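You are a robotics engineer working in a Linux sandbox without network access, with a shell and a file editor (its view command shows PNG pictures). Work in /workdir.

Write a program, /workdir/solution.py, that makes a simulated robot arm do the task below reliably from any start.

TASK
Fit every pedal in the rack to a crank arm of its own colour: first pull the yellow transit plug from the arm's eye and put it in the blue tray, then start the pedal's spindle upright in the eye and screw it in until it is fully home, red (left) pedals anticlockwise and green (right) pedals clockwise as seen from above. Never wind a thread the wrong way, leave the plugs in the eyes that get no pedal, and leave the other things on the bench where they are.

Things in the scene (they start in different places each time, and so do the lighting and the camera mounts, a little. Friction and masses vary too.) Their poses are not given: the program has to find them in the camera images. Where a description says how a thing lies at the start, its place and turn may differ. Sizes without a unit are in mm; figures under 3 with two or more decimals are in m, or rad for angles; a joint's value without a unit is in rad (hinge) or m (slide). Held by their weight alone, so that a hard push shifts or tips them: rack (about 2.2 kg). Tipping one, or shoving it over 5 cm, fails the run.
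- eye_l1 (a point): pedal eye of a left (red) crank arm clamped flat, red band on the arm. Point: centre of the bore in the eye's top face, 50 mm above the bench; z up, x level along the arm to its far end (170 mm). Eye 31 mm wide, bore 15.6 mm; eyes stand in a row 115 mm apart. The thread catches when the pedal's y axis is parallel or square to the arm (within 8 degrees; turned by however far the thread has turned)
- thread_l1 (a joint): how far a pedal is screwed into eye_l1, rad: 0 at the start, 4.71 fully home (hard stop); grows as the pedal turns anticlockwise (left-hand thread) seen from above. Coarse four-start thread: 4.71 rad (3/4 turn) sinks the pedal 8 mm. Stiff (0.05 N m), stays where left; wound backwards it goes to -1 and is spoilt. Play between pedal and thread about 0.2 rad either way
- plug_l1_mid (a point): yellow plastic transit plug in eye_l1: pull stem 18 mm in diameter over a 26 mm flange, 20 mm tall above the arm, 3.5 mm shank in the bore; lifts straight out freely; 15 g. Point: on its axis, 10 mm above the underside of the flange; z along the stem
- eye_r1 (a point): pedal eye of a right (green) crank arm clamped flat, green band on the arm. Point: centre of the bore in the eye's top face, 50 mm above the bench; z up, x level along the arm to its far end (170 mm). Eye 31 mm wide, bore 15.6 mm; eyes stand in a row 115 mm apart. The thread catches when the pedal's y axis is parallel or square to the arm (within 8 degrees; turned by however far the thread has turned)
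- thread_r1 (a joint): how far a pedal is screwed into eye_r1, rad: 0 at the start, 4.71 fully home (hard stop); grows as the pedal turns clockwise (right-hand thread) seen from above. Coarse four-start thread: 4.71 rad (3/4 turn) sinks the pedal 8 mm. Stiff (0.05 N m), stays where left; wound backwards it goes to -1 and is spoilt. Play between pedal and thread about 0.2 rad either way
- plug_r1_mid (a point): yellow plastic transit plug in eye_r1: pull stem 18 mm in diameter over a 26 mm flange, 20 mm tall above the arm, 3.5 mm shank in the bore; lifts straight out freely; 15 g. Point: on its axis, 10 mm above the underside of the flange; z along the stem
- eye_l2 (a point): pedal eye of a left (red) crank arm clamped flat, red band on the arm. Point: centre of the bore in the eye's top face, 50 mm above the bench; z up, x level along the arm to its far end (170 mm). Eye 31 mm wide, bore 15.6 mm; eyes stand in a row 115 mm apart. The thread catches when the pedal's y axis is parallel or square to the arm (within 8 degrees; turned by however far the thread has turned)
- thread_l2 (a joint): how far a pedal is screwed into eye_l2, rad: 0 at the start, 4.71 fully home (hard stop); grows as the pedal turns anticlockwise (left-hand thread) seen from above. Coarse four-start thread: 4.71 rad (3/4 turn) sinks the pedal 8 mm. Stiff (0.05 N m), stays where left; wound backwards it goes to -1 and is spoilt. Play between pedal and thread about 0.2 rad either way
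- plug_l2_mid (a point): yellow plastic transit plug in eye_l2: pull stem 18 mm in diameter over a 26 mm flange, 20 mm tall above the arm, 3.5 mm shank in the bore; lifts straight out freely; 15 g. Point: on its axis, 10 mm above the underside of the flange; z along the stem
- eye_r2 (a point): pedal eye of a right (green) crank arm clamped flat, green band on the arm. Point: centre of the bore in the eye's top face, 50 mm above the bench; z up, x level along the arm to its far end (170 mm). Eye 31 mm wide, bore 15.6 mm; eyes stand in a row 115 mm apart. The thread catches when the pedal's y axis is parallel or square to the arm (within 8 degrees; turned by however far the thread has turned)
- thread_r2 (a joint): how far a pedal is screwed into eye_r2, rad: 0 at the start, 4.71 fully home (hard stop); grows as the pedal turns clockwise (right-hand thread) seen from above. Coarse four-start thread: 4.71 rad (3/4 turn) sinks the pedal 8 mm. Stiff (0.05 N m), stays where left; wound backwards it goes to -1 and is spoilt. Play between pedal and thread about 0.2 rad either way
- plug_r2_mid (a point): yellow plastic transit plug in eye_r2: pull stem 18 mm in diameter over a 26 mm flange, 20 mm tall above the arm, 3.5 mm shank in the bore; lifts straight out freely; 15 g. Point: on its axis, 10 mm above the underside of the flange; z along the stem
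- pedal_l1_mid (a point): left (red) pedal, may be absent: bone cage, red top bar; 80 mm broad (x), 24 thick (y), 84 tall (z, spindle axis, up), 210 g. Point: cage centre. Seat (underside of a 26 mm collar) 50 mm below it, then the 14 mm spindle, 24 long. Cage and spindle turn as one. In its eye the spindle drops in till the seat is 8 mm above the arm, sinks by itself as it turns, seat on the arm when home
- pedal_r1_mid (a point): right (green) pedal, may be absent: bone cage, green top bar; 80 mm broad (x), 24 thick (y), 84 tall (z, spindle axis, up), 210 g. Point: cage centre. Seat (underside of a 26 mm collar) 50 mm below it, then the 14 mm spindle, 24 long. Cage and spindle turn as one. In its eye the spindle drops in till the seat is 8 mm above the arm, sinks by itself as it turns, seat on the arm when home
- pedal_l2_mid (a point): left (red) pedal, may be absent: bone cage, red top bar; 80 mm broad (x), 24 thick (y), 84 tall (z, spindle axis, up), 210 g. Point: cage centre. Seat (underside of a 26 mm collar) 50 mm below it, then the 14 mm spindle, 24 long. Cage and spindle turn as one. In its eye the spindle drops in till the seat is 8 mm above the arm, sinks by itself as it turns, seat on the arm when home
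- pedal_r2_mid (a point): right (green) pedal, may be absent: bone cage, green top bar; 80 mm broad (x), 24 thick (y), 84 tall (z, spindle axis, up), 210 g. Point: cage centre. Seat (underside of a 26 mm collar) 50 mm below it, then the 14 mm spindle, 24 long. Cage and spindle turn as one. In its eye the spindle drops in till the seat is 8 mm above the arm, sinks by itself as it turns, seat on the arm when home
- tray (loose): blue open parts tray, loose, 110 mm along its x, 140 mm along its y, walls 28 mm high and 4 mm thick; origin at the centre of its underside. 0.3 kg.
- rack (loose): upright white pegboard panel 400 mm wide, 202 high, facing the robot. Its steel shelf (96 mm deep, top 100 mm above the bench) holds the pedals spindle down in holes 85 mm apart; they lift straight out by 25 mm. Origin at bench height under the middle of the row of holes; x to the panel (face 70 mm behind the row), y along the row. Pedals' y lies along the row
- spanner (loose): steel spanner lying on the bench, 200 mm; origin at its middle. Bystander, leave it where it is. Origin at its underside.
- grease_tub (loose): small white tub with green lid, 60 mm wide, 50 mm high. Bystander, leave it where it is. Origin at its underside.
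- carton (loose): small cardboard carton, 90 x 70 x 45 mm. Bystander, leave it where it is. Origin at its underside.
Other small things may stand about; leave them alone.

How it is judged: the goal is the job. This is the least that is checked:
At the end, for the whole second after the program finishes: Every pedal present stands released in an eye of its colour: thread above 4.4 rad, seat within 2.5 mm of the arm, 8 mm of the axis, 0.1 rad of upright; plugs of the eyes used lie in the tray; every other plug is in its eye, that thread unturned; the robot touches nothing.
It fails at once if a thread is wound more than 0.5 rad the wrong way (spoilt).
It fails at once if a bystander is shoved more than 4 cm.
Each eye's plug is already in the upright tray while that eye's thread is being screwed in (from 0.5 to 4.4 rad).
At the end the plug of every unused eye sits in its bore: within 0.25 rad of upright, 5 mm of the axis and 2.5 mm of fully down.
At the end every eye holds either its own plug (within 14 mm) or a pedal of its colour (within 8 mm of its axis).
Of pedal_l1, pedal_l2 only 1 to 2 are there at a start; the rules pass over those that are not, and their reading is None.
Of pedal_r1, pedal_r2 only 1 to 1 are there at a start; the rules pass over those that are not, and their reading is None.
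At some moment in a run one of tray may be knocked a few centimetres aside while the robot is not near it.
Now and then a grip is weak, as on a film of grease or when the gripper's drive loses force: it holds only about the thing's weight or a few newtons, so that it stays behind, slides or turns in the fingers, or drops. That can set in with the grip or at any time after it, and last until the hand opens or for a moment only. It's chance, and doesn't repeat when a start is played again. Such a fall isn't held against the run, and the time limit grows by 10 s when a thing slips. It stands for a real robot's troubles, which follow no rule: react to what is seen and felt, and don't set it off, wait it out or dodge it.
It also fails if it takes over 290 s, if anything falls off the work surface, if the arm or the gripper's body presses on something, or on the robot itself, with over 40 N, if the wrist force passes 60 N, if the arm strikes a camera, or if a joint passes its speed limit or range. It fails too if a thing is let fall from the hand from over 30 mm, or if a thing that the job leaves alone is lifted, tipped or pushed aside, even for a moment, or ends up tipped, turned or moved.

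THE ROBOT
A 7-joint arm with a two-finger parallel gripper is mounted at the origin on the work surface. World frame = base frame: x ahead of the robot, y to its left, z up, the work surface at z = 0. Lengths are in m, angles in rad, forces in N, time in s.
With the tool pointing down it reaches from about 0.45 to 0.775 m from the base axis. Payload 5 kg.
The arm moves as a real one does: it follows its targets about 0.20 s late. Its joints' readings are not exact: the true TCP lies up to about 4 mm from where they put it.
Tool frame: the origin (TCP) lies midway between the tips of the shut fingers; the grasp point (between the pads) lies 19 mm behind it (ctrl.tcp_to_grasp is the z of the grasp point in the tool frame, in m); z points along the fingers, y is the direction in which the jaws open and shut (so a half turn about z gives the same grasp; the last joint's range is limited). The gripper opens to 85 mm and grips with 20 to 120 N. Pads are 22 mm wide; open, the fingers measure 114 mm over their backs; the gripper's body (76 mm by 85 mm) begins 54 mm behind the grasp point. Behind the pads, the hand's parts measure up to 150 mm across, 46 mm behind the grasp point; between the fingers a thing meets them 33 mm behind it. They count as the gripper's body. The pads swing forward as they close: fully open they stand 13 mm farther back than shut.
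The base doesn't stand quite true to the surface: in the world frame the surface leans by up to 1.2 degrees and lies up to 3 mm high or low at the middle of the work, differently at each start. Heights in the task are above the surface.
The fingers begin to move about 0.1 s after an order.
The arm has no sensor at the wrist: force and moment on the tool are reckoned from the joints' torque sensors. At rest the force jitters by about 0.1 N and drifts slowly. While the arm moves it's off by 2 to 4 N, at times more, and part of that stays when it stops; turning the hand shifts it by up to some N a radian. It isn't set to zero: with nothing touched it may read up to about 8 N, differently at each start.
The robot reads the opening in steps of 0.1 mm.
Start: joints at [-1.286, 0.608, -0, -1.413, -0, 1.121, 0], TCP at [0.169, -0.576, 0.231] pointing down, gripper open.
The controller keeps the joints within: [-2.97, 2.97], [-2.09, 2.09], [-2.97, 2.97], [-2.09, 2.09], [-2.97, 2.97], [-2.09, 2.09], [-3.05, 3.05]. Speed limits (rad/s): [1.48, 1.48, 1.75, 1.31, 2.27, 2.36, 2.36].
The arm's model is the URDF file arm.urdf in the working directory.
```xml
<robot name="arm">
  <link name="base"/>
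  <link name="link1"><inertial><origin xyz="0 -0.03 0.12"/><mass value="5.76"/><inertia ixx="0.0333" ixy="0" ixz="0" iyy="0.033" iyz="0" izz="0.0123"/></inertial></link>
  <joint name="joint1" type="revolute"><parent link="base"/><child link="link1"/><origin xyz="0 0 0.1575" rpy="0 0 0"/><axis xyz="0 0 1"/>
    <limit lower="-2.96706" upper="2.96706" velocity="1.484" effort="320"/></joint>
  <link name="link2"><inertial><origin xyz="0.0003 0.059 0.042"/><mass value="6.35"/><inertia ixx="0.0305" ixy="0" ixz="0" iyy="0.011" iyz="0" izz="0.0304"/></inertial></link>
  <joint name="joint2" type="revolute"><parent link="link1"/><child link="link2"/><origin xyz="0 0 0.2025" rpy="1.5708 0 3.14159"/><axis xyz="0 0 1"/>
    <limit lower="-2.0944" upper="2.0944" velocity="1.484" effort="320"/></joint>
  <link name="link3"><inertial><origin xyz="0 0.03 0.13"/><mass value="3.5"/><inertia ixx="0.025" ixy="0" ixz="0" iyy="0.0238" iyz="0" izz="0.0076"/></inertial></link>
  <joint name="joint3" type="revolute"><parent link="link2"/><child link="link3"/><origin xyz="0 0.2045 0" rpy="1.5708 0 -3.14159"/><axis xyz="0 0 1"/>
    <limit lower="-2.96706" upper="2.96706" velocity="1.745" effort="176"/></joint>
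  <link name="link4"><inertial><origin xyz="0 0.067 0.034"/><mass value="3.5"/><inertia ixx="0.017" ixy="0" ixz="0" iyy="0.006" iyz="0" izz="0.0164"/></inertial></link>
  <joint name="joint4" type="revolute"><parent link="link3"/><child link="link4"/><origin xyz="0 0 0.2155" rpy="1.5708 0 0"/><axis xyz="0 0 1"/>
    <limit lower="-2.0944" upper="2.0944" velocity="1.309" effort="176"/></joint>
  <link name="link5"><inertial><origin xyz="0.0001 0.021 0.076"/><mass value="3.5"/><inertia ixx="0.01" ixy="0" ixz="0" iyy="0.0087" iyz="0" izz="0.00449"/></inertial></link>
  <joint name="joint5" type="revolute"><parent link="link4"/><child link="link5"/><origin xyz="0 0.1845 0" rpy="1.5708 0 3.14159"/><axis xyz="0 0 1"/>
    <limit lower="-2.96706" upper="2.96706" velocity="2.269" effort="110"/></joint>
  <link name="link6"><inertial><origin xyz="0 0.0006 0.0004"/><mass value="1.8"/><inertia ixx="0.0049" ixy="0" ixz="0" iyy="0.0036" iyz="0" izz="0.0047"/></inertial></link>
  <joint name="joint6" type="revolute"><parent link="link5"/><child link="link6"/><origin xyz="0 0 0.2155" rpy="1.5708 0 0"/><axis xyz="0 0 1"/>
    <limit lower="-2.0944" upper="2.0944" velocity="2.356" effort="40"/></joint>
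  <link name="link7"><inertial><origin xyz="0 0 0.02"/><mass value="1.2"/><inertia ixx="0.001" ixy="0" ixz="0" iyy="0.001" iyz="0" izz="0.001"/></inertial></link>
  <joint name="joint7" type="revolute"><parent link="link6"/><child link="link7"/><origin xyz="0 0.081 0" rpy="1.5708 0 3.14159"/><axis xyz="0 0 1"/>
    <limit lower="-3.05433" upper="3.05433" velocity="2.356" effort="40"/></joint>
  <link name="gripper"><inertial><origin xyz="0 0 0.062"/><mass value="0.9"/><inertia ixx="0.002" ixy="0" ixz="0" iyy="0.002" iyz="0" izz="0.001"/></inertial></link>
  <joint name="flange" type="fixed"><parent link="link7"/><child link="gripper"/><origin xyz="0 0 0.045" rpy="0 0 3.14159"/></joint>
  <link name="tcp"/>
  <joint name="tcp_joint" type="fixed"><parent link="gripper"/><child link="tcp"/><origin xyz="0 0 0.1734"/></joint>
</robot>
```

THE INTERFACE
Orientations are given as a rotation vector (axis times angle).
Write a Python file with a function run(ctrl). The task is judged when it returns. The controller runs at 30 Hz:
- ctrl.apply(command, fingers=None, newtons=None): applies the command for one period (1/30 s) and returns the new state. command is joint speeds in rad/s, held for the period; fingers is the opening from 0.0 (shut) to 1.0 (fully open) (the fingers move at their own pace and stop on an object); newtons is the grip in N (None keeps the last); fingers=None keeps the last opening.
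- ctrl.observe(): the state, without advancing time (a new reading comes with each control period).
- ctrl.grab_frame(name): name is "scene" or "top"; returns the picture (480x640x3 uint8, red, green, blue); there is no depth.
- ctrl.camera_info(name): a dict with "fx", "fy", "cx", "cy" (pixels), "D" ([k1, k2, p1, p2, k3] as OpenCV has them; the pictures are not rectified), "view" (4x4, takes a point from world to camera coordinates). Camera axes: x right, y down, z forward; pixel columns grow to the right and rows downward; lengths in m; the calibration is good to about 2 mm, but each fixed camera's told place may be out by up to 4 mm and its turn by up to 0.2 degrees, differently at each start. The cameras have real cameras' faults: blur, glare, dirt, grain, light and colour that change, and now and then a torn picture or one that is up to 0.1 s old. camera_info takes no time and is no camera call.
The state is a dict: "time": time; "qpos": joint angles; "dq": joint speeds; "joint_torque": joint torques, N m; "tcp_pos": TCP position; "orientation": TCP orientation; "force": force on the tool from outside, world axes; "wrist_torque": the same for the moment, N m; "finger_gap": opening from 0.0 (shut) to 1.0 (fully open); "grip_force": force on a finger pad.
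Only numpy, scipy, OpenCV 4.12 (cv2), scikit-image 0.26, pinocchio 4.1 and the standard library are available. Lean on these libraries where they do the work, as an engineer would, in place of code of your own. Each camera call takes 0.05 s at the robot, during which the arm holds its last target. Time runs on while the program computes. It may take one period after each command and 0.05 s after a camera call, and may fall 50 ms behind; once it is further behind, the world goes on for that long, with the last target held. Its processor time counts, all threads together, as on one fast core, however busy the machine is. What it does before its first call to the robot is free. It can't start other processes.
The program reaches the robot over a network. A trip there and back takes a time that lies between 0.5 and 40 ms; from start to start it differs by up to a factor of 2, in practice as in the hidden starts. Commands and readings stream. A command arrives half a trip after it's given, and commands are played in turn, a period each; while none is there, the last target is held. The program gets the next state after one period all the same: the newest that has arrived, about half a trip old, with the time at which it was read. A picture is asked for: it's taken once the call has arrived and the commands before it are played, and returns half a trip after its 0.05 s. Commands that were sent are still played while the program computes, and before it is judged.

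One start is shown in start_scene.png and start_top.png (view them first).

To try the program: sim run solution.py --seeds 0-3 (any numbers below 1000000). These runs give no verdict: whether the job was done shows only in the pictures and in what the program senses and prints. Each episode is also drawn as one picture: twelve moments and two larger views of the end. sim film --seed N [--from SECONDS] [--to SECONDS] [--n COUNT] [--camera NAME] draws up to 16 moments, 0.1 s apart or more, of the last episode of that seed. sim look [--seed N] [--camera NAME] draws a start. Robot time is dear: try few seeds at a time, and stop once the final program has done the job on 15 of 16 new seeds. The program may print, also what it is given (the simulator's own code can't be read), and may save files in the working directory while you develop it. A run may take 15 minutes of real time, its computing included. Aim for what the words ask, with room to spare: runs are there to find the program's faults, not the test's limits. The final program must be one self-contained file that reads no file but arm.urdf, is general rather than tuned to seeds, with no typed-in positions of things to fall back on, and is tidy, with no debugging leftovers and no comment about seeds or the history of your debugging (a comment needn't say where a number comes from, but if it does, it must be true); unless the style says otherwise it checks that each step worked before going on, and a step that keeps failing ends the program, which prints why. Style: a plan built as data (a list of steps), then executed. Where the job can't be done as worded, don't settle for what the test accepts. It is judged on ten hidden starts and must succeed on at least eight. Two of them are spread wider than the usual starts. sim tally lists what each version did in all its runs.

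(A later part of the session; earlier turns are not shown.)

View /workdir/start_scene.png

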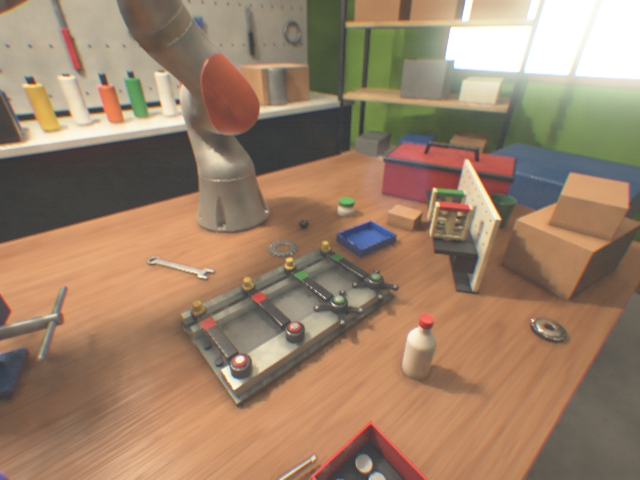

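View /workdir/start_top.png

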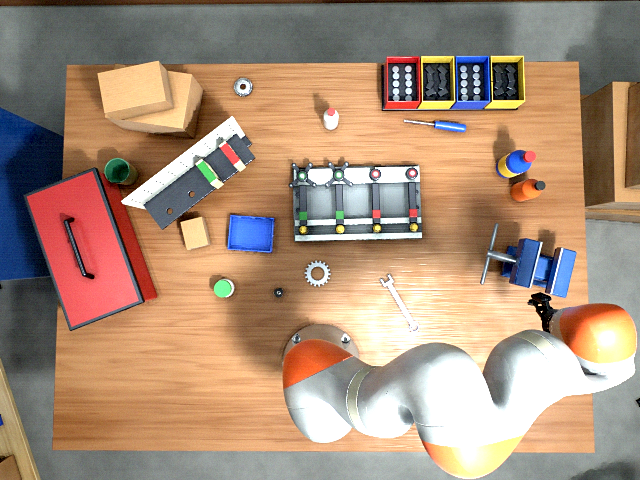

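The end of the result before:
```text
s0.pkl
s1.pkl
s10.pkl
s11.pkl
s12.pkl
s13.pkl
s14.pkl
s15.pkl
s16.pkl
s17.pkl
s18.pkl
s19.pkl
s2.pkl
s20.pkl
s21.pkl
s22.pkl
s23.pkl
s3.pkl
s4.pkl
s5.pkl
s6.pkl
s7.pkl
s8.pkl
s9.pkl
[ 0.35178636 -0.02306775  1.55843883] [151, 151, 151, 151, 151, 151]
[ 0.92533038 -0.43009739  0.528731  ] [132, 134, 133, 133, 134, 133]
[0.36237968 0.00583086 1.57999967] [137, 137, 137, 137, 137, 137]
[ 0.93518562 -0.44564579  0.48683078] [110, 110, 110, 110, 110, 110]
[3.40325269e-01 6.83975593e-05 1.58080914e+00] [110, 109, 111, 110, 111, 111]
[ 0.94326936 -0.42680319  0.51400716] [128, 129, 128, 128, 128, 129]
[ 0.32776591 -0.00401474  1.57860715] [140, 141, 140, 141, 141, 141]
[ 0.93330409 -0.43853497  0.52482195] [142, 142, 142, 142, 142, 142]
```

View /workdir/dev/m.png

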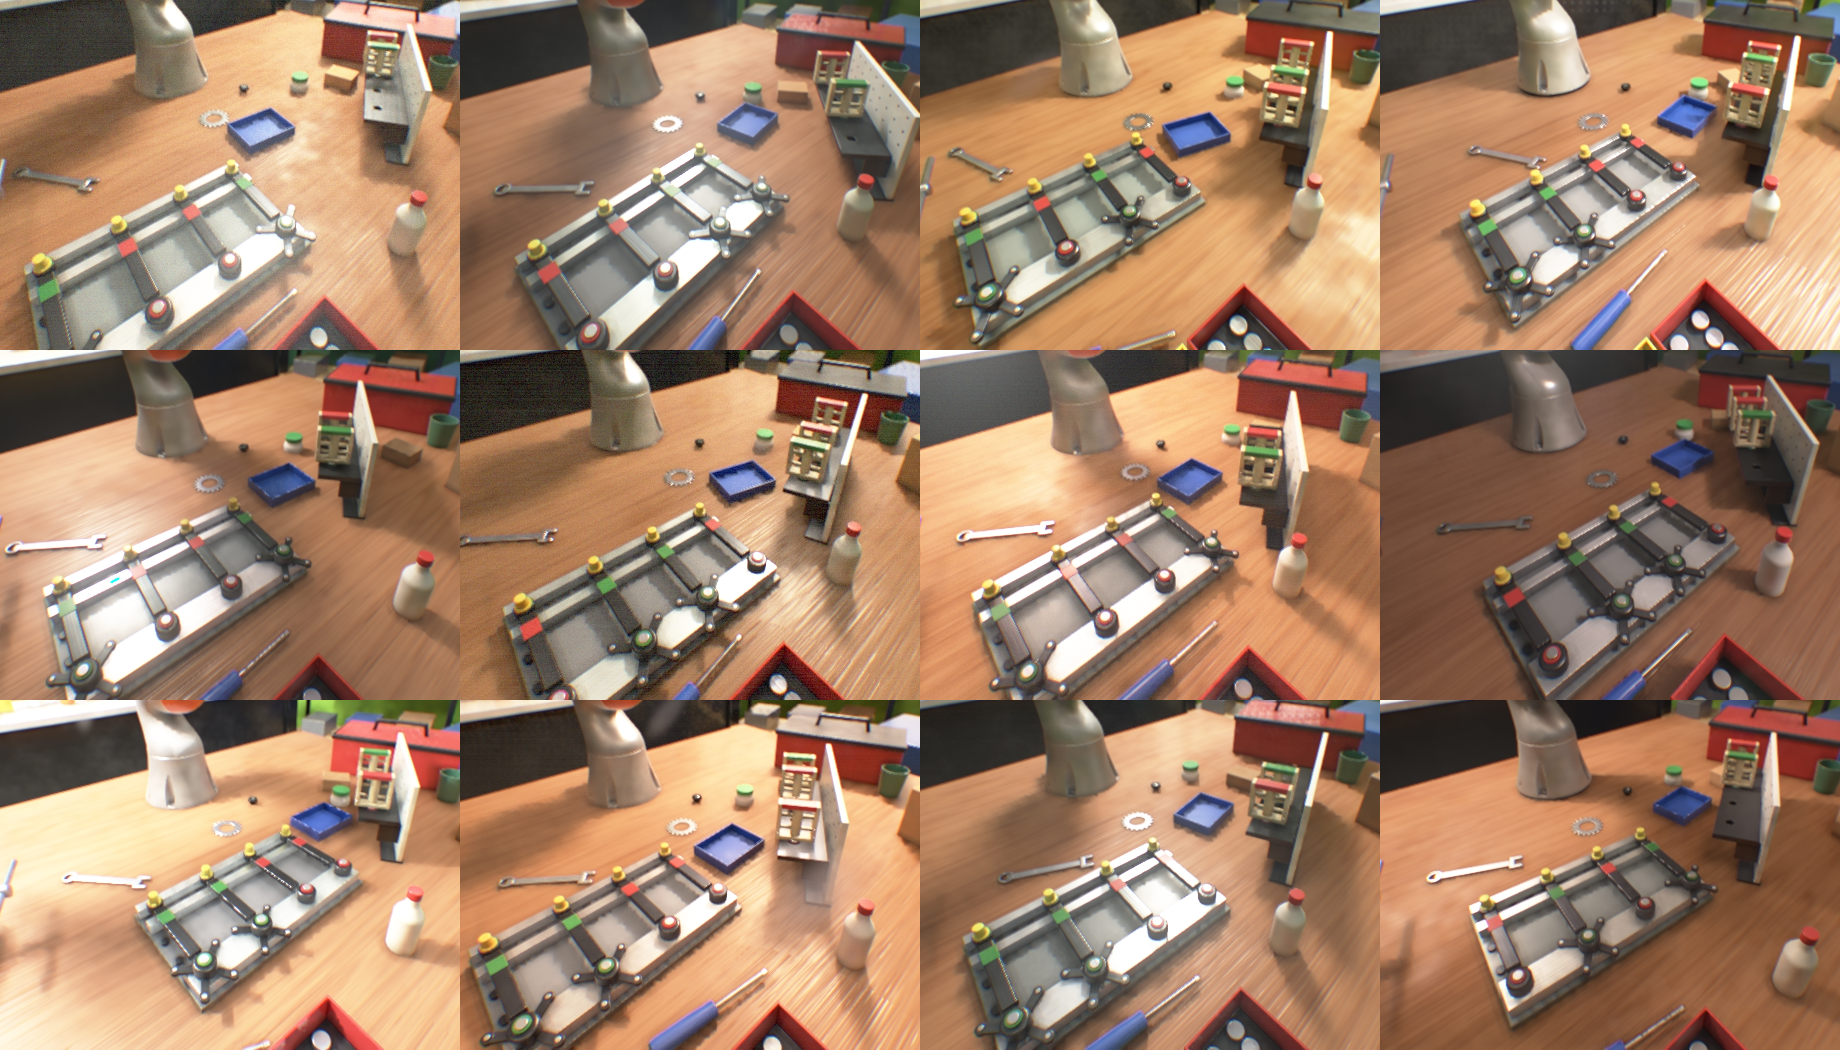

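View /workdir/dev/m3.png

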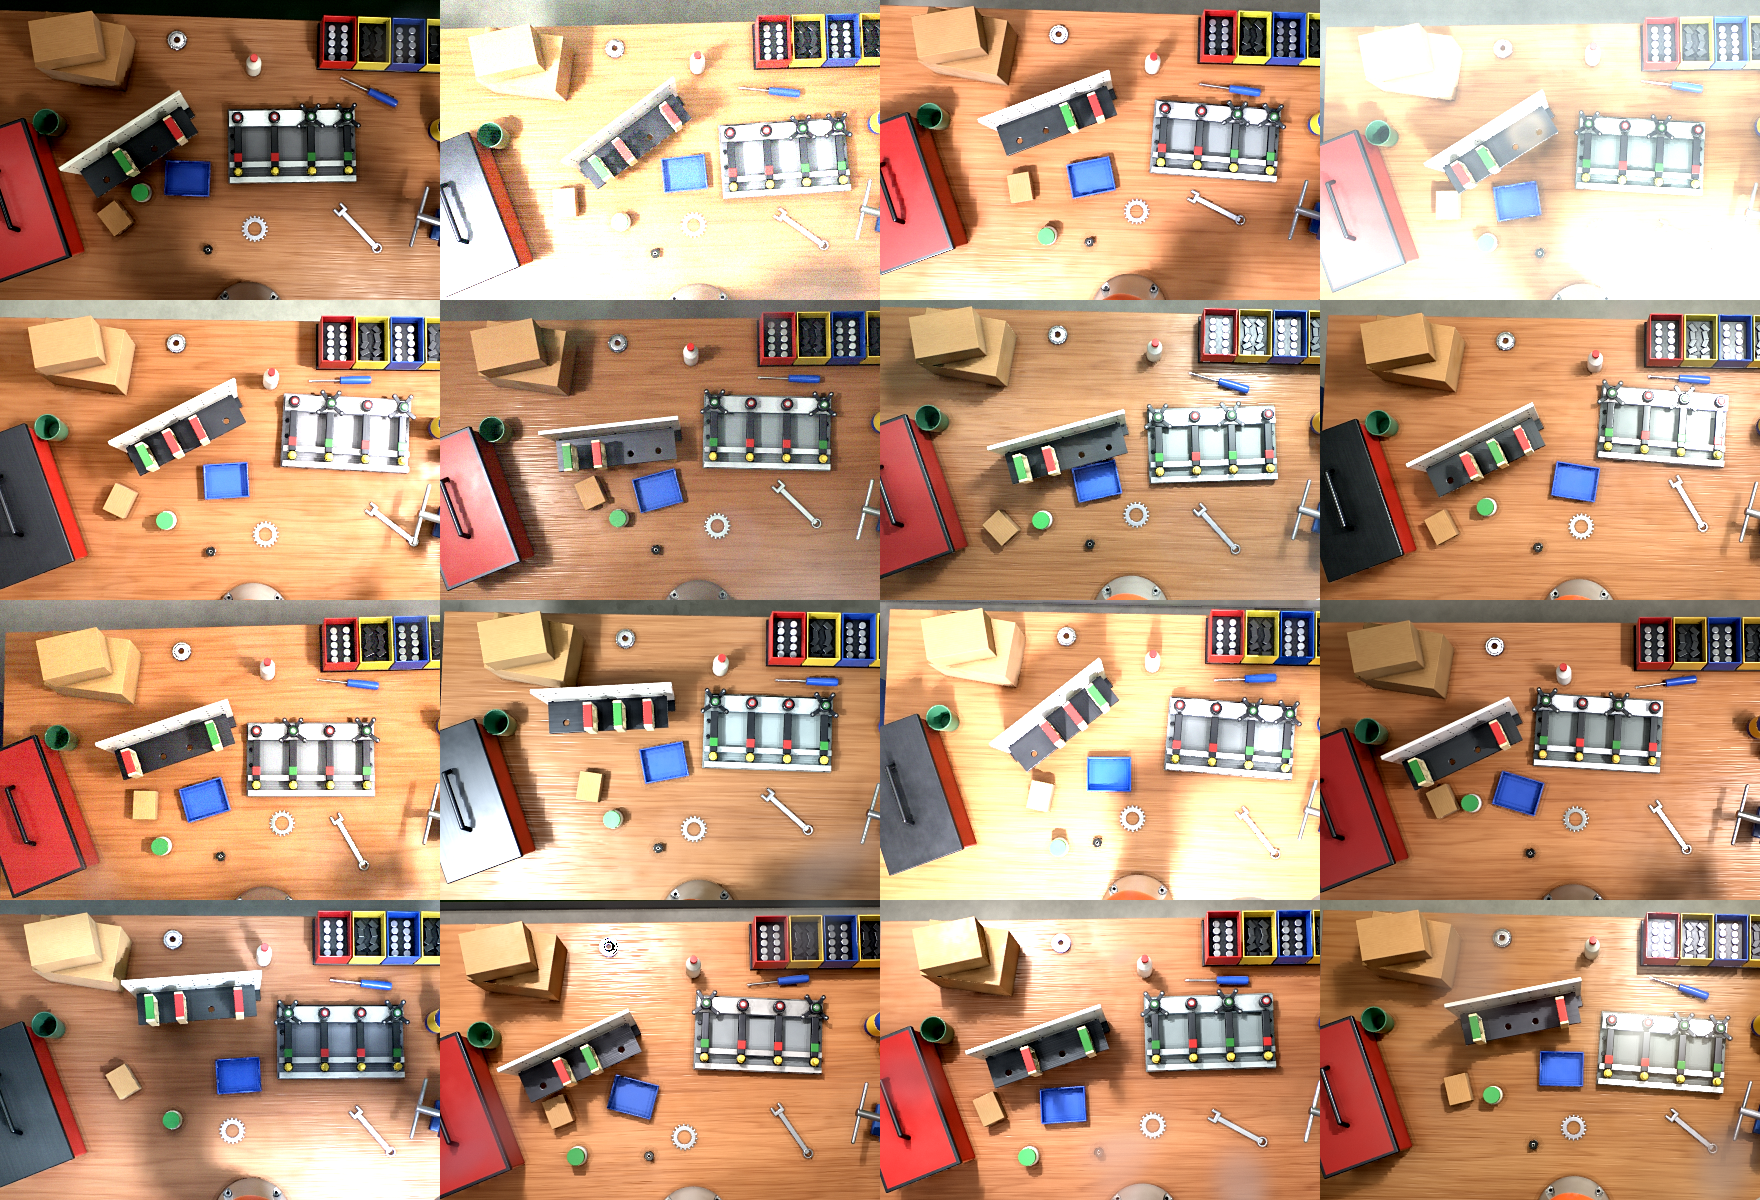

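```bash
cd /workdir; cat > dev/rect.py <<'E'
import cv2,numpy as np,pickle
def load(i): return pickle.load(open('data/s%d.pkl'%i,'rb'))
def rect(d,n,z,c,yaw,size,res):
    I=d[n+'_info'];K=np.array([[I['fx'],0,I['cx']],[0,I['fy'],I['cy']],[0,0,1]])
    im=cv2.undistort(np.median(d[n],0).astype('uint8'),K,I['D'])
    ex=np.array([np.cos(yaw),np.sin(yaw),0]);ey=np.array([-np.sin(yaw),np.cos(yaw),0])
    o=np.array([*c,z])+ex*size[0]/2+ey*size[1]/2
    M=np.vstack([np.c_[-ey*res,-ex*res,o],[0,0,1]])
    return cv2.warpPerspective(im,K@I['view'][:3]@M,(int(size[1]/res),int(size[0]/res)),flags=cv2.INTER_CUBIC|cv2.WARP_INVERSE_MAP)
if __name__=='__main__':
    d=load(3)
    a=rect(d,'top',.05,(.62,-.15),0,(.36,.6),.0005);b=rect(d,'scene',.05,(.62,-.15),0,(.36,.6),.0005)
    cv2.imwrite('dev/a.png',np.vstack([a,b])[...,::-1])
    I=[rect(load(i),'top',.192,(.62,.3),0,(.4,.55),.001) for i in (3,9,11,13,18,20)]
    cv2.imwrite('dev/b.png',np.vstack([np.hstack(I[:3]),np.hstack(I[3:])])[...,::-1])
E
python3 dev/rect.py
```

View /workdir/dev/a.png

View /workdir/dev/b.png

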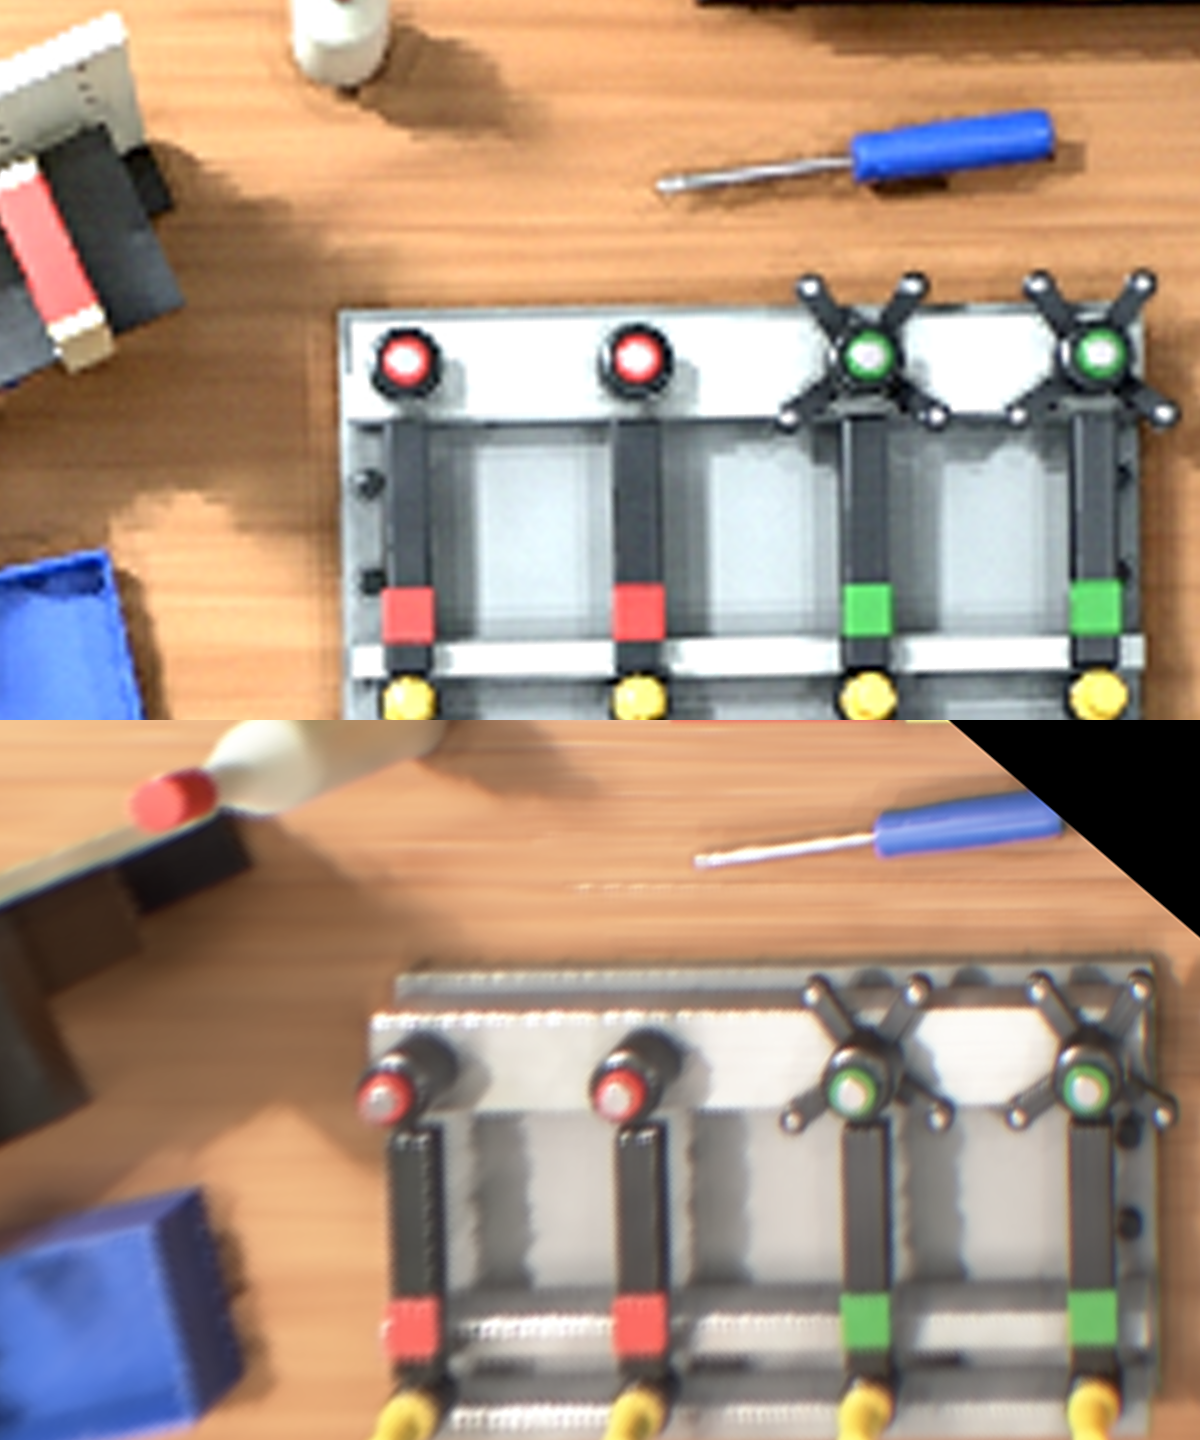

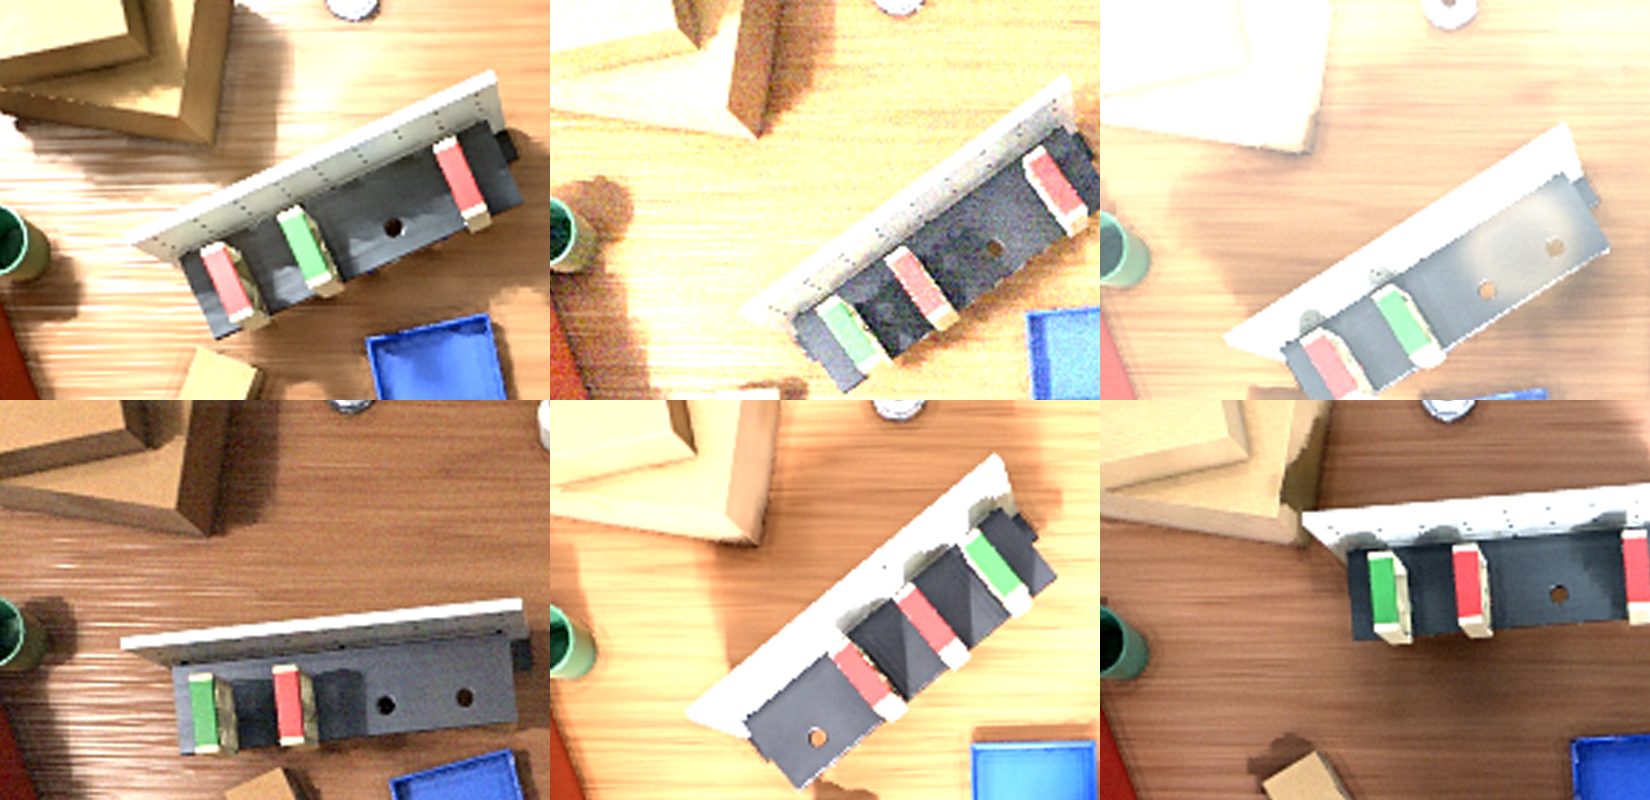

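```bash
cd /workdir; cat > dev/head.py <<'E'
"""Fit the pedals in the rack to crank arms of their own colour.

The cameras give coarse places; touch gives the fine ones.  `make_plan` lists the steps and `run` executes them.
"""
from dataclasses import dataclass, field

import cv2
import numpy as np
import pinocchio as pin
from scipy import ndimage, optimize

cv2.setNumThreads(1)

DT = 1 / 30
UP = np.array([0.0, 0.0, 1.0])

# Sizes of the parts, m
EYE_HEIGHT = 0.050
EYE_PITCH = 0.115
EYE_RADIUS = 0.0155
BAND_OFFSET = 0.042          # from an eye to the middle of its arm's coloured band
PLUG_HEIGHT = 0.020
PLUG_STEM = 0.018
RACK_PITCH = 0.085
SHELF_HEIGHT = 0.100
PEDAL_THICKNESS = 0.024
SEAT_TO_TOP = 0.092
SPINDLE_LENGTH = 0.024
SPINDLE_RADIUS = 0.007
THREAD_DEPTH = 0.008
THREAD_TURN = 4.71
THREAD_PLAY = 0.2
TRAY_SIZE = np.array([0.110, 0.140, 0.028])
OPENING = 0.085

SENSE = {"red": 1, "green": -1}   # which way a thread tightens; +1 is anticlockwise from above


class Failure(Exception):
    """A step did not work."""


def heading(yaw):
    return np.array([np.cos(yaw), np.sin(yaw), 0.0])


def across(yaw):
    return heading(yaw + np.pi / 2)


def wrap(angle, period=2 * np.pi):
    return (angle + period / 2) % period - period / 2


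E
cat > dev/vis.py <<'E'
# ---------------------------------------------------------------- seeing

@dataclass
class Bench:
    """The work surface, z = a x + b y + c."""
    abc: np.ndarray = field(default_factory=lambda: np.zeros(3))

    def above(self, xy, height):
        xy = np.asarray(xy)[..., :2]
        z = xy @ self.abc[:2] + self.abc[2] + height
        return np.concatenate([xy, z[..., None]], axis=-1)

    @property
    def normal(self):
        n = np.array([-self.abc[0], -self.abc[1], 1.0])
        return n / np.linalg.norm(n)


class View:
    """An undistorted picture, split into maps of how red, green, yellow and blue each pixel is."""
    CELL = 0.002
    CORNER = np.array([0.2, -0.6])   # the plan views cover the bench in front of the robot
    CELLS = (350, 650)

    def __init__(self, frames, info):
        K = np.array([[info["fx"], 0, info["cx"]], [0, info["fy"], info["cy"]], [0, 0, 1]])
        self.projection = K @ np.asarray(info["view"])[:3]
        ranked = np.sort(np.array(frames), axis=0)
        trim = min(len(frames) // 3, 2)
        image = ranked[trim:len(frames) - trim].mean(axis=0, dtype=np.float32)
        r, g, b = cv2.split(cv2.undistort(image, K, np.asarray(info["D"])))
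        self.maps = {"red": r - g - np.maximum(g - b, 0), "green": g - np.maximum(r, b),
                     "yellow": np.minimum(r, g) - b, "blue": b - (r + g) / 2}
        self.maps = {name: np.maximum(cv2.GaussianBlur(m, (0, 0), 0.7), 0) for name, m in self.maps.items()}

    @classmethod
    def take(cls, ctrl, name, count):
        return cls([ctrl.grab_frame(name) for _ in range(count)], ctrl.camera_info(name))

    def pixels(self, points):
        h = points @ self.projection[:, :3].T + self.projection[:, 3]
        return h[..., :2] / h[..., 2:]

    def sample(self, colour, points):
        uv = self.pixels(points)
        return ndimage.map_coordinates(self.maps[colour], [uv[..., 1], uv[..., 0]], order=1)

    def plan(self, colour, bench, height):
        """The colour map laid on a level of the given height; rows run along x, columns along y."""
        origin, row, column = bench.above(self.CORNER + self.CELL * np.array([[0, 0], [1, 0], [0, 1]]), height)
        to_world = np.vstack([np.column_stack([column - origin, row - origin, origin]), [0, 0, 1]])
        return cv2.warpPerspective(self.maps[colour], self.projection @ to_world, self.CELLS[::-1],
                                   flags=cv2.INTER_LINEAR | cv2.WARP_INVERSE_MAP)

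    def spots(self, colour, bench, height, size, count):
        """Places of the strongest spots of about the given size."""
        plan = self.plan(colour, bench, height)
        sigma = size / 3 / self.CELL
        response = cv2.GaussianBlur(plan, (0, 0), sigma) - cv2.GaussianBlur(plan, (0, 0), 2 * sigma)
        cells = np.argwhere((response == cv2.dilate(response, np.ones((9, 9)))) & (response > 1))
        strongest = np.argsort(-response[tuple(cells.T)])[:count]
        return self.CORNER + self.CELL * cells[strongest]


def patch(x, y, length, width, step=0.003):
    """Sample points that fill a rectangle."""
    xs, ys = (np.linspace(-s / 2, s / 2, max(2, round(s / step))) for s in (length, width))
    return np.stack(np.meshgrid(x + xs, y + ys), axis=-1).reshape(-1, 2)


def ring(radius, count=16):
    angles = np.linspace(0, 2 * np.pi, count, endpoint=False)
    return radius * np.column_stack([np.cos(angles), np.sin(angles)])


def placed(points, pose):
    """Points of a thing's own plan in the world, for one pose (x, y, yaw) or an array of them."""
    x, y, yaw = np.moveaxis(np.asarray(pose, float), -1, 0)[..., None]
    c, s = np.cos(yaw), np.sin(yaw)
    return np.stack([x + c * points[:, 0] - s * points[:, 1], y + s * points[:, 0] + c * points[:, 1]], axis=-1)


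def refine(score, pose, steps=(0.003, 0.003, 0.03)):
    """The nearby pose with the best score, and that score."""
    steps = np.array(steps)
    best = optimize.minimize(lambda u: -score(pose + u * steps), np.zeros(3), method="Nelder-Mead", options={
        "initial_simplex": np.vstack([np.zeros(3), np.eye(3)]), "xatol": 0.02, "fatol": 0.05, "maxfev": 200})
    return pose + best.x * steps, -best.fun


def contrast(view, colour, bench, height, pose, inside, outside):
    """How much more of a colour there is at the inside points than at the outside points."""
    inner, outer = (view.sample(colour, bench.above(placed(p, pose), height)).mean(axis=-1) for p in (inside, outside))
    return inner - outer


EYE_ROW = np.column_stack([np.zeros(4), (np.arange(4) - 1.5) * EYE_PITCH])
PLUG_SHAPE = np.vstack([ring(0.004, 4), ring(0.008, 8), ring(0.011)]), ring(0.017)
BAND_SHAPE = patch(BAND_OFFSET, 0, 0.022, 0.020, 0.004), ring(0.021) + [BAND_OFFSET, 0]
BAR_SHAPE = patch(0, 0, 0.060, 0.019), np.vstack([patch(0, y, 0.060, 0.004) for y in (-0.016, 0.016)]
                                                 + [patch(x, 0, 0.004, 0.019, 0.002) for x in (-0.037, 0.037)])


def eye_poses(jig):
    centres = placed(EYE_ROW, jig)
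    return np.concatenate([centres, np.broadcast_to(jig[..., None, 2:], centres.shape[:-1] + (1,))], axis=-1)


def plug_contrast(view, bench, pose):
    return contrast(view, "yellow", bench, EYE_HEIGHT + 0.008, pose, *PLUG_SHAPE)


def band_contrast(view, bench, pose):
    return np.array([contrast(view, colour, bench, EYE_HEIGHT, pose, *BAND_SHAPE) for colour in SENSE])


def fit_jig(view, bench, guess=None):
    """Pose of the middle of the row of eyes (x along the arms), from the four plugs and bands."""
    def score(jig):
        eyes = eye_poses(jig)
        marks = plug_contrast(view, bench, eyes), band_contrast(view, bench, eyes).max(axis=0)
        return 10 * sum(np.sqrt(np.maximum(m, 0) + 1).sum(axis=-1) for m in marks)

    if guess is None:
        spots = view.spots("yellow", bench, EYE_HEIGHT, 0.026, 60)
        guesses = []
        for a in spots:
            for b in spots:
                for apart in (1, 2, 3):
                    if abs(np.linalg.norm(b - a) - apart * EYE_PITCH) < 0.008:
                        row = (b - a) / np.linalg.norm(b - a)
                        guesses += [[*(a - EYE_ROW[i, 1] * row), np.arctan2(-row[0], row[1])] for i in range(4 - apart)]
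        if not guesses:
            raise Failure("no row of plugs in the picture")
        guesses = np.array(guesses)
        guess = guesses[np.argmax(score(guesses))]
    return refine(score, guess, (0.003, 0.003, 0.01))[0]


def bar_contrast(view, bench, colour, pose):
    return contrast(view, colour, bench, SHELF_HEIGHT + SEAT_TO_TOP, pose, *BAR_SHAPE)


def find_pedals(view, bench, jig):
    """Colours and poses of the pedals in the rack: a green top bar with red ones in a row beside it."""
    def bars(colour):
        found = []
        for spot in view.spots(colour, bench, SHELF_HEIGHT + SEAT_TO_TOP, 0.036, 14):
            if np.linalg.norm(placed(EYE_ROW + [BAND_OFFSET, 0], jig) - spot, axis=1).min() < 0.06:
                continue
            facing = np.arctan2(spot[1], spot[0])
            guesses = np.array([[*(spot + shift * heading(yaw)[:2]), yaw]
                                for yaw in facing + np.linspace(-1.2, 1.2, 17) for shift in (-0.012, 0, 0.012)])
            guess = guesses[np.argmax(bar_contrast(view, bench, colour, guesses))]
            found.append(refine(lambda pose: bar_contrast(view, bench, colour, pose), guess))
        return sorted(found, key=lambda bar: -bar[1])

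    reds, rows = bars("red"), []
    for green, strength in bars("green"):
        slots = {}
        for red, red_strength in reds:
            offset = red[:2] - green[:2]
            slot = round(offset @ across(green[2])[:2] / RACK_PITCH)
            if (1 <= abs(slot) <= 3 and red_strength > 12 and abs(wrap(red[2] - green[2], np.pi)) < 0.25
                    and abs(np.linalg.norm(offset) - abs(slot) * RACK_PITCH) < 0.008
                    and abs(offset @ heading(green[2])[:2]) < 0.15 * np.linalg.norm(offset)):
                slots.setdefault(slot, (red, red_strength))
        row = list(slots.values())[:2]
        if row and strength > 8:
            rows.append((strength * sum(s for _, s in row), [("green", green)] + [("red", red) for red, _ in row]))
            print('   bars', round(strength), [round(s) for _, s in row]) #DBG
    if not rows:
        raise Failure("no row of pedals in the picture")
    return max(rows, key=lambda row: row[0])[1]


def outline(view, bench, pose):
    """Pixels just inside and just outside the silhouette of the tray."""
    corners = placed(patch(0, 0, *TRAY_SIZE[:2], 1.0), pose)
    uv = view.pixels(np.vstack([bench.above(corners, 0.0), bench.above(corners, TRAY_SIZE[2])]))
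    hull = cv2.convexHull(uv.astype(np.float32))[:, 0]
    edges = np.roll(hull, -1, axis=0) - hull
    lengths = np.linalg.norm(edges, axis=1)
    outward = np.column_stack([edges[:, 1], -edges[:, 0]]) / np.maximum(lengths, 1e-6)[:, None]
    along = hull + np.linspace(0.05, 0.95, 12)[:, None, None] * edges
    return along, outward, lengths


def find_tray(view, bench, near=None):
    """Pose of the tray: the blue blob of its size, fitted by its silhouette."""
    def score(pose):
        along, outward, lengths = outline(view, bench, pose)
        inner, outer = (np.mean([ndimage.map_coordinates(view.maps["blue"], (along + side * d * outward).T[::-1], order=1)
                                 for d in (1, 2.5)], axis=(0, 2)) for side in (-1, 1))
        return (inner - outer) @ lengths / lengths.sum()

    spots = view.spots("blue", bench, TRAY_SIZE[2] / 2, 0.10, 4)
    fits = []
    for spot in spots:
        if near is None or np.linalg.norm(spot - near[:2]) < 0.12:
            guess = max((np.array([*spot, yaw]) for yaw in np.linspace(-np.pi / 2, np.pi / 2, 13)), key=score)
            fits.append(refine(score, guess, (0.008, 0.008, 0.1)))
    fits = [(pose, s) for pose, s in fits if s > 12 and view.sample("blue", bench.above(
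        placed(patch(0, 0, 0.08, 0.11, 0.01), pose), TRAY_SIZE[2] / 2)).mean() > 0.6 * s]
    print('   tray', [(p.round(3), round(s)) for p, s in fits]) #DBG
    if not fits:
        raise Failure("no tray in the picture")
    return max(fits, key=lambda fit: fit[1])[0]


E
cat > dev/tv.py <<'E'
import sys,time,pickle
exec(open('dev/head.py').read()+open('dev/vis.py').read())
np.set_printoptions(precision=3,suppress=True,linewidth=150)
for i in range(24):
    d=pickle.load(open('data/s%d.pkl'%i,'rb'));t=time.time()
    T=View(d['top'],d['top_info']);S=View(d['scene'],d['scene_info']);B=Bench()
    j=fit_jig(T,B);e=eye_poses(j);js=fit_jig(S,B,j)
    print(i,'jig',j,js-j,plug_contrast(T,B,e).round(),(band_contrast(T,B,e).T@[1,-1]).round(),(band_contrast(S,B,eye_poses(js)).T@[1,-1]).round())
    P=find_pedals(T,B,j);print('  ',P)
    tr=find_tray(T,B);find_tray(S,B,tr);print('   t',round(time.time()-t,2))
E
python3 dev/tv.py
```

```text
0 jig [ 0.508 -0.307 -0.07 ] [-0.003 -0.004  0.007] [92. 94. 87. 80.] [-75. 126. 124. -84.] [-56. 104.  87. -34.]
   bars 93 [93]
   [('green', array([0.534, 0.364, 0.57 ])), ('red', array([0.488, 0.436, 0.576]))]
   tray [(array([ 0.418,  0.016, -0.131]), 49), (array([ 0.294, -0.604,  1.319]), 21), (array([ 0.886, -0.49 , -1.612]), 44)]
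   tray [(array([ 0.408,  0.037, -0.122]), 30)]
   t 0.52
1 jig [ 0.487 -0.246  0.065] [ 0.011 -0.012  0.001] [94. 83. 83. 78.] [125. 112. -71. -72.] [ 96.  74. -11. -17.]
   bars 84 [133]
   [('green', array([0.649, 0.21 , 0.727])), ('red', array([0.536, 0.337, 0.721]))]
   tray [(array([0.427, 0.137, 0.2  ]), 121), (array([ 0.878, -0.48 , -1.593]), 48), (array([ 0.29 , -0.599,  1.328]), 19)]
   tray [(array([0.434, 0.127, 0.218]), 22)]
   t 0.49
2 jig [ 0.423 -0.291 -0.06 ] [ 0.005 -0.003  0.021] [105. 103. 108. 100.] [-64. 135. -71. 143.] [-49. 108. -55.  91.]
   bars 85 [138, 100]
   [('green', array([0.607, 0.183, 0.476])), ('red', array([0.646, 0.107, 0.485])), ('red', array([0.528, 0.334, 0.49 ]))]
   tray [(array([ 0.466,  0.034, -0.284]), 99), (array([ 0.885, -0.51 ,  0.55 ]), 14), (array([ 0.298, -0.606, -1.799]), 16)]
   tray [(array([ 0.463,  0.031, -0.289]), 28)]
   t 0.48
3 jig [ 0.45  -0.226  0.009] [ 0.008 -0.001  0.014] [93. 83. 80. 75.] [-85. -87. 122. 110.] [-59. -64. 106.  91.]
   bars 50 [74, 44]
   [('green', array([0.573, 0.271, 0.435])), ('red', array([0.643, 0.115, 0.402])), ('red', array([0.539, 0.348, 0.412]))]
   tray [(array([0.462, 0.156, 0.213]), 109), (array([ 0.881, -0.515,  0.549]), 16), (array([ 0.31 , -0.598, -0.252]), 35)]
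   tray [(array([0.465, 0.157, 0.214]), 38)]
   t 0.44
4 jig [ 0.456 -0.262 -0.063] [ 0.002  0.002 -0.001] [92. 90. 90. 78.] [-74. 121. 119. -54.] [-20.  26.  76. -30.]
   bars 83 [134]
   [('green', array([0.545, 0.148, 0.674])), ('red', array([0.492, 0.214, 0.679]))]
   tray [(array([ 0.436,  0.087, -0.121]), 88), (array([ 0.872, -0.492, -1.607]), 21)]
   tray [(array([ 0.437,  0.111, -0.163]), 17)]
   t 0.45
5 jig [ 0.502 -0.272 -0.034] [ 0.011 -0.006  0.022] [72. 81. 72. 62.] [126. -71. -68. 110.] [114. -54. -43.  67.]
   bars 82 [104, 88]
   [('green', array([0.617, 0.103, 0.375])), ('red', array([0.587, 0.182, 0.367])), ('red', array([0.525, 0.34 , 0.375]))]
   tray [(array([ 0.451,  0.089, -0.237]), 124), (array([ 0.289, -0.602,  1.325]), 22), (array([ 0.878, -0.489, -1.606]), 57)]
   tray [(array([ 0.433,  0.1  , -1.717]), 20)]
   t 0.47
6 jig [ 0.468 -0.26  -0.017] [0.005 0.002 0.005] [103.  94.  80.  97.] [-58. 110. 101. -64.] [-26.  27.  66. -39.]
   bars 79 [147]
   [('green', array([0.624, 0.064, 0.599])), ('red', array([0.576, 0.134, 0.597]))]
   tray [(array([0.421, 0.065, 0.095]), 102), (array([ 0.307, -0.601, -0.264]), 25)]
   tray [(array([ 0.437,  0.084, -1.481]), 27)]
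   t 0.46
7 jig [ 0.503 -0.197 -0.038] [ 0.005 -0.001  0.011] [79. 78. 74. 68.] [124. -93. -91.  98.] [ 92. -34. -34.  75.]
   bars 79 [104, 101]
   [('green', array([0.595, 0.21 , 0.693])), ('red', array([0.485, 0.342, 0.69 ])), ('red', array([0.54 , 0.277, 0.698]))]
   tray [(array([ 0.419,  0.178, -0.032]), 109), (array([ 0.292, -0.606, -1.798]), 20)]
   tray [(array([ 0.414,  0.187, -0.013]), 30)]
   t 0.43
8 jig [ 0.475 -0.129  0.039] [ 0.011 -0.004  0.005] [85. 86. 85. 79.] [-53. -54. 104. 100.] [-52. -61. 107.  89.]
   bars 62 [115]
   [('green', array([0.481, 0.366, 0.602])), ('red', array([0.577, 0.227, 0.608]))]
   tray [(array([ 0.444,  0.204, -0.012]), 65), (array([ 0.306, -0.601, -0.253]), 22), (array([ 0.883, -0.495, -1.589]), 20)]
   tray [(array([ 0.457,  0.2  , -0.029]), 36)]
   t 0.44
9 jig [ 0.437 -0.289  0.037] [-0.003 -0.001 -0.   ] [48. 41. 41. 40.] [-57. -57.  69.  66.] [-55. -57. 105.  71.]
   bars 28 [70]
   [('green', array([0.487, 0.275, 0.573])), ('red', array([0.637, 0.069, 0.623]))]
   tray [(array([0.477, 0.036, 0.084]), 81), (array([ 0.844, -0.488, -1.624]), 26)]
   tray [(array([ 0.447,  0.045, -1.492]), 16)]
   t 0.47
10 jig [ 0.473 -0.258 -0.053] [ 0.008 -0.001  0.004] [85. 76. 73. 73.] [-76. -77. 121. 118.] [-47. -42.  57.   4.]
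   bars 95 [118]
   [('green', array([0.598, 0.19 , 0.388])), ('red', array([0.631, 0.111, 0.395]))]
   tray [(array([0.428, 0.134, 0.228]), 114), (array([ 0.879, -0.489, -1.576]), 45), (array([ 0.306, -0.594, -0.271]), 28)]
   tray [(array([ 0.44 ,  0.156, -1.35 ]), 23)]
   t 0.45
11 jig [ 0.443 -0.186 -0.059] [ 0.007 -0.004 -0.007] [15. 15. 15. 34.] [ 51. -37.  55. -51.] [ 75. -31.  93. -33.]
   bars 39 [48]
   [('green', array([0.498, 0.273, 0.547])), ('red', array([0.453, 0.345, 0.561]))]
   tray [(array([0.38 , 0.205, 0.137]), 71)]
   tray [(array([ 0.383,  0.203, -1.019]), 16)]
   t 0.41
12 jig [ 0.517 -0.287 -0.047] [ 0.003 -0.005 -0.007] [56. 58. 64. 65.] [-14.  54. -65.  90.] [-62.  96. -57. 101.]
   bars 86 [105, 105]
   [('green', array([0.503, 0.315, 0.484])), ('red', array([0.581, 0.166, 0.48 ])), ('red', array([0.541, 0.24 , 0.479]))]
   tray [(array([0.445, 0.091, 0.067]), 113), (array([ 0.886, -0.492, -1.592]), 33), (array([ 0.307, -0.6  , -0.278]), 12)]
   tray [(array([0.452, 0.086, 0.067]), 40)]
   t 0.45
13 jig [ 0.512 -0.221 -0.035] [ 0.001 -0.004  0.008] [93. 91. 95. 87.] [-53. 117. 121. -60.] [-59. 117. 108. -59.]
   bars 62 [101]
   [('green', array([0.508, 0.371, 0.104])), ('red', array([0.516, 0.287, 0.097]))]
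   tray [(array([0.411, 0.129, 0.269]), 97), (array([ 0.879, -0.507,  0.556]), 12), (array([ 0.323, -0.615, -1.841]), 27)]
   tray [(array([0.407, 0.131, 0.254]), 39)]
   t 0.5
14 jig [ 0.459 -0.25   0.053] [ 0.003 -0.002 -0.002] [72. 67. 64. 73.] [ 90. -74.  93. -83.] [113. -66. 113. -67.]
   bars 81 [111]
   [('green', array([0.442, 0.325, 0.293])), ('red', array([0.466, 0.245, 0.291]))]
   tray [(array([0.417, 0.12 , 0.237]), 94), (array([ 0.307, -0.596, -0.267]), 30)]
   tray [(array([0.402, 0.1  , 0.801]), 17)]
   t 0.45
15 jig [ 0.529 -0.25  -0.068] [ 0.012 -0.011  0.022] [55. 64. 68. 68.] [ 14.  -8.  57. -74.] [ 80. -37.  85. -46.]
   bars 77 [120, 106]
   [('green', array([0.5  , 0.247, 0.473])), ('red', array([0.461, 0.323, 0.482])), ('red', array([0.538, 0.172, 0.468]))]
   tray [(array([ 0.429,  0.02 , -0.143]), 116), (array([ 0.291, -0.601,  1.334]), 19)]
   tray [(array([ 0.434,  0.014, -0.13 ]), 40)]
   t 0.44
16 jig [ 0.438 -0.16  -0.022] [0.007 0.004 0.001] [67. 61. 69. 75.] [-73.  86. -90. 106.] [-33.  89. -36.  72.]
   bars 93 [136]
   [('green', array([0.582, 0.134, 0.302])), ('red', array([0.506, 0.376, 0.303]))]
   tray [(array([0.399, 0.179, 0.27 ]), 120), (array([ 0.851, -0.5  , -1.606]), 26)]
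   tray [(array([0.405, 0.185, 0.272]), 29)]
   t 0.45
17 jig [ 0.504 -0.201 -0.02 ] [ 0.013 -0.01   0.017] [89. 90. 89. 80.] [-84. 137. 125. -93.] [-54.  96.  72. -33.]
   bars 97 [124, 120]
   [('green', array([0.608, 0.246, 0.059])), ('red', array([0.614, 0.161, 0.063])), ('red', array([0.602, 0.331, 0.052]))]
   tray [(array([0.486, 0.126, 0.206]), 122), (array([ 0.286, -0.599,  1.313]), 18), (array([ 0.842, -0.483, -1.569]), 25)]
   tray [(array([ 0.459,  0.128, -1.374]), 19)]
   t 0.44
18 jig [ 0.483 -0.277 -0.06 ] [ 0.006 -0.002  0.001] [45. 53. 86. 85.] [-73. -71. 129. 104.] [-27.  -7.  34.  47.]
   bars 68 [76, 73]
   [('green', array([0.655, 0.132, 0.692])), ('red', array([0.545, 0.264, 0.673])), ('red', array([0.6  , 0.198, 0.684]))]
   tray [(array([0.442, 0.104, 0.015]), 115), (array([ 0.291, -0.601,  1.315]), 21), (array([ 0.886, -0.491, -1.57 ]), 48)]
   tray [(array([ 0.464,  0.115, -1.538]), 18)]
   t 0.41
19 jig [ 0.523 -0.074 -0.059] [-0.001 -0.007  0.013] [76. 84. 84. 84.] [134. -66. 141. -65.] [115. -63. 103. -57.]
   bars 65 [145]
   [('green', array([0.467, 0.445, 0.45 ])), ('red', array([0.577, 0.215, 0.445]))]
   tray [(array([ 0.412,  0.177, -0.28 ]), 89), (array([ 0.845, -0.486, -1.6  ]), 17)]
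   tray [(array([ 0.409,  0.176, -0.299]), 46)]
   t 0.48
20 jig [ 0.473 -0.291  0.004] [ 0.001  0.003 -0.014] [72. 79. 72. 80.] [-38. 114. 102. -42.] [-16.  71.  65. -27.]
   bars 79 [135, 116]
   [('green', array([0.63 , 0.292, 0.084])), ('red', array([0.637, 0.208, 0.077])), ('red', array([0.65 , 0.038, 0.082]))]
   tray [(array([0.447, 0.039, 0.067]), 114), (array([ 0.886, -0.504, -1.59 ]), 56), (array([ 0.307, -0.609, -0.26 ]), 29)]
   tray [(array([0.451, 0.039, 0.08 ]), 22)]
   t 0.42
21 jig [ 0.52  -0.21  -0.059] [-0.006 -0.005 -0.009] [97. 92. 83. 76.] [-76. 143. 132. -77.] [-21.  41.  40. -14.]
   bars 79 [124]
   [('green', array([0.519, 0.291, 0.416])), ('red', array([0.484, 0.369, 0.422]))]
   tray [(array([ 0.411,  0.189, -0.277]), 85), (array([ 0.311, -0.598, -0.267]), 29)]
   tray [(array([ 0.402,  0.185, -0.303]), 12)]
   t 0.42
22 jig [ 0.511 -0.22   0.019] [ 0.004  0.    -0.002] [99. 98. 93. 87.] [146. -73. 146. -72.] [128. -52. 106. -62.]
   bars 82 [120]
   [('green', array([0.547, 0.154, 0.33 ])), ('red', array([0.493, 0.315, 0.325]))]
   tray [(array([0.368, 0.245, 0.061]), 110), (array([ 0.307, -0.601, -0.246]), 26)]
   tray [(array([0.356, 0.231, 0.591]), 31)]
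   t 0.42
23 jig [ 0.442 -0.272 -0.058] [-0.002  0.005 -0.005] [87. 71. 68. 81.] [-60. -58.  74. 104.] [-52. -55.  94.  89.]
   bars 68 [112]
   [('green', array([0.567, 0.296, 0.208])), ('red', array([0.622, 0.047, 0.204]))]
   tray [(array([ 0.466,  0.047, -0.003]), 107), (array([ 0.306, -0.604, -0.26 ]), 27)]
   tray [(array([ 0.462,  0.054, -0.011]), 34)]
   t 0.43
```

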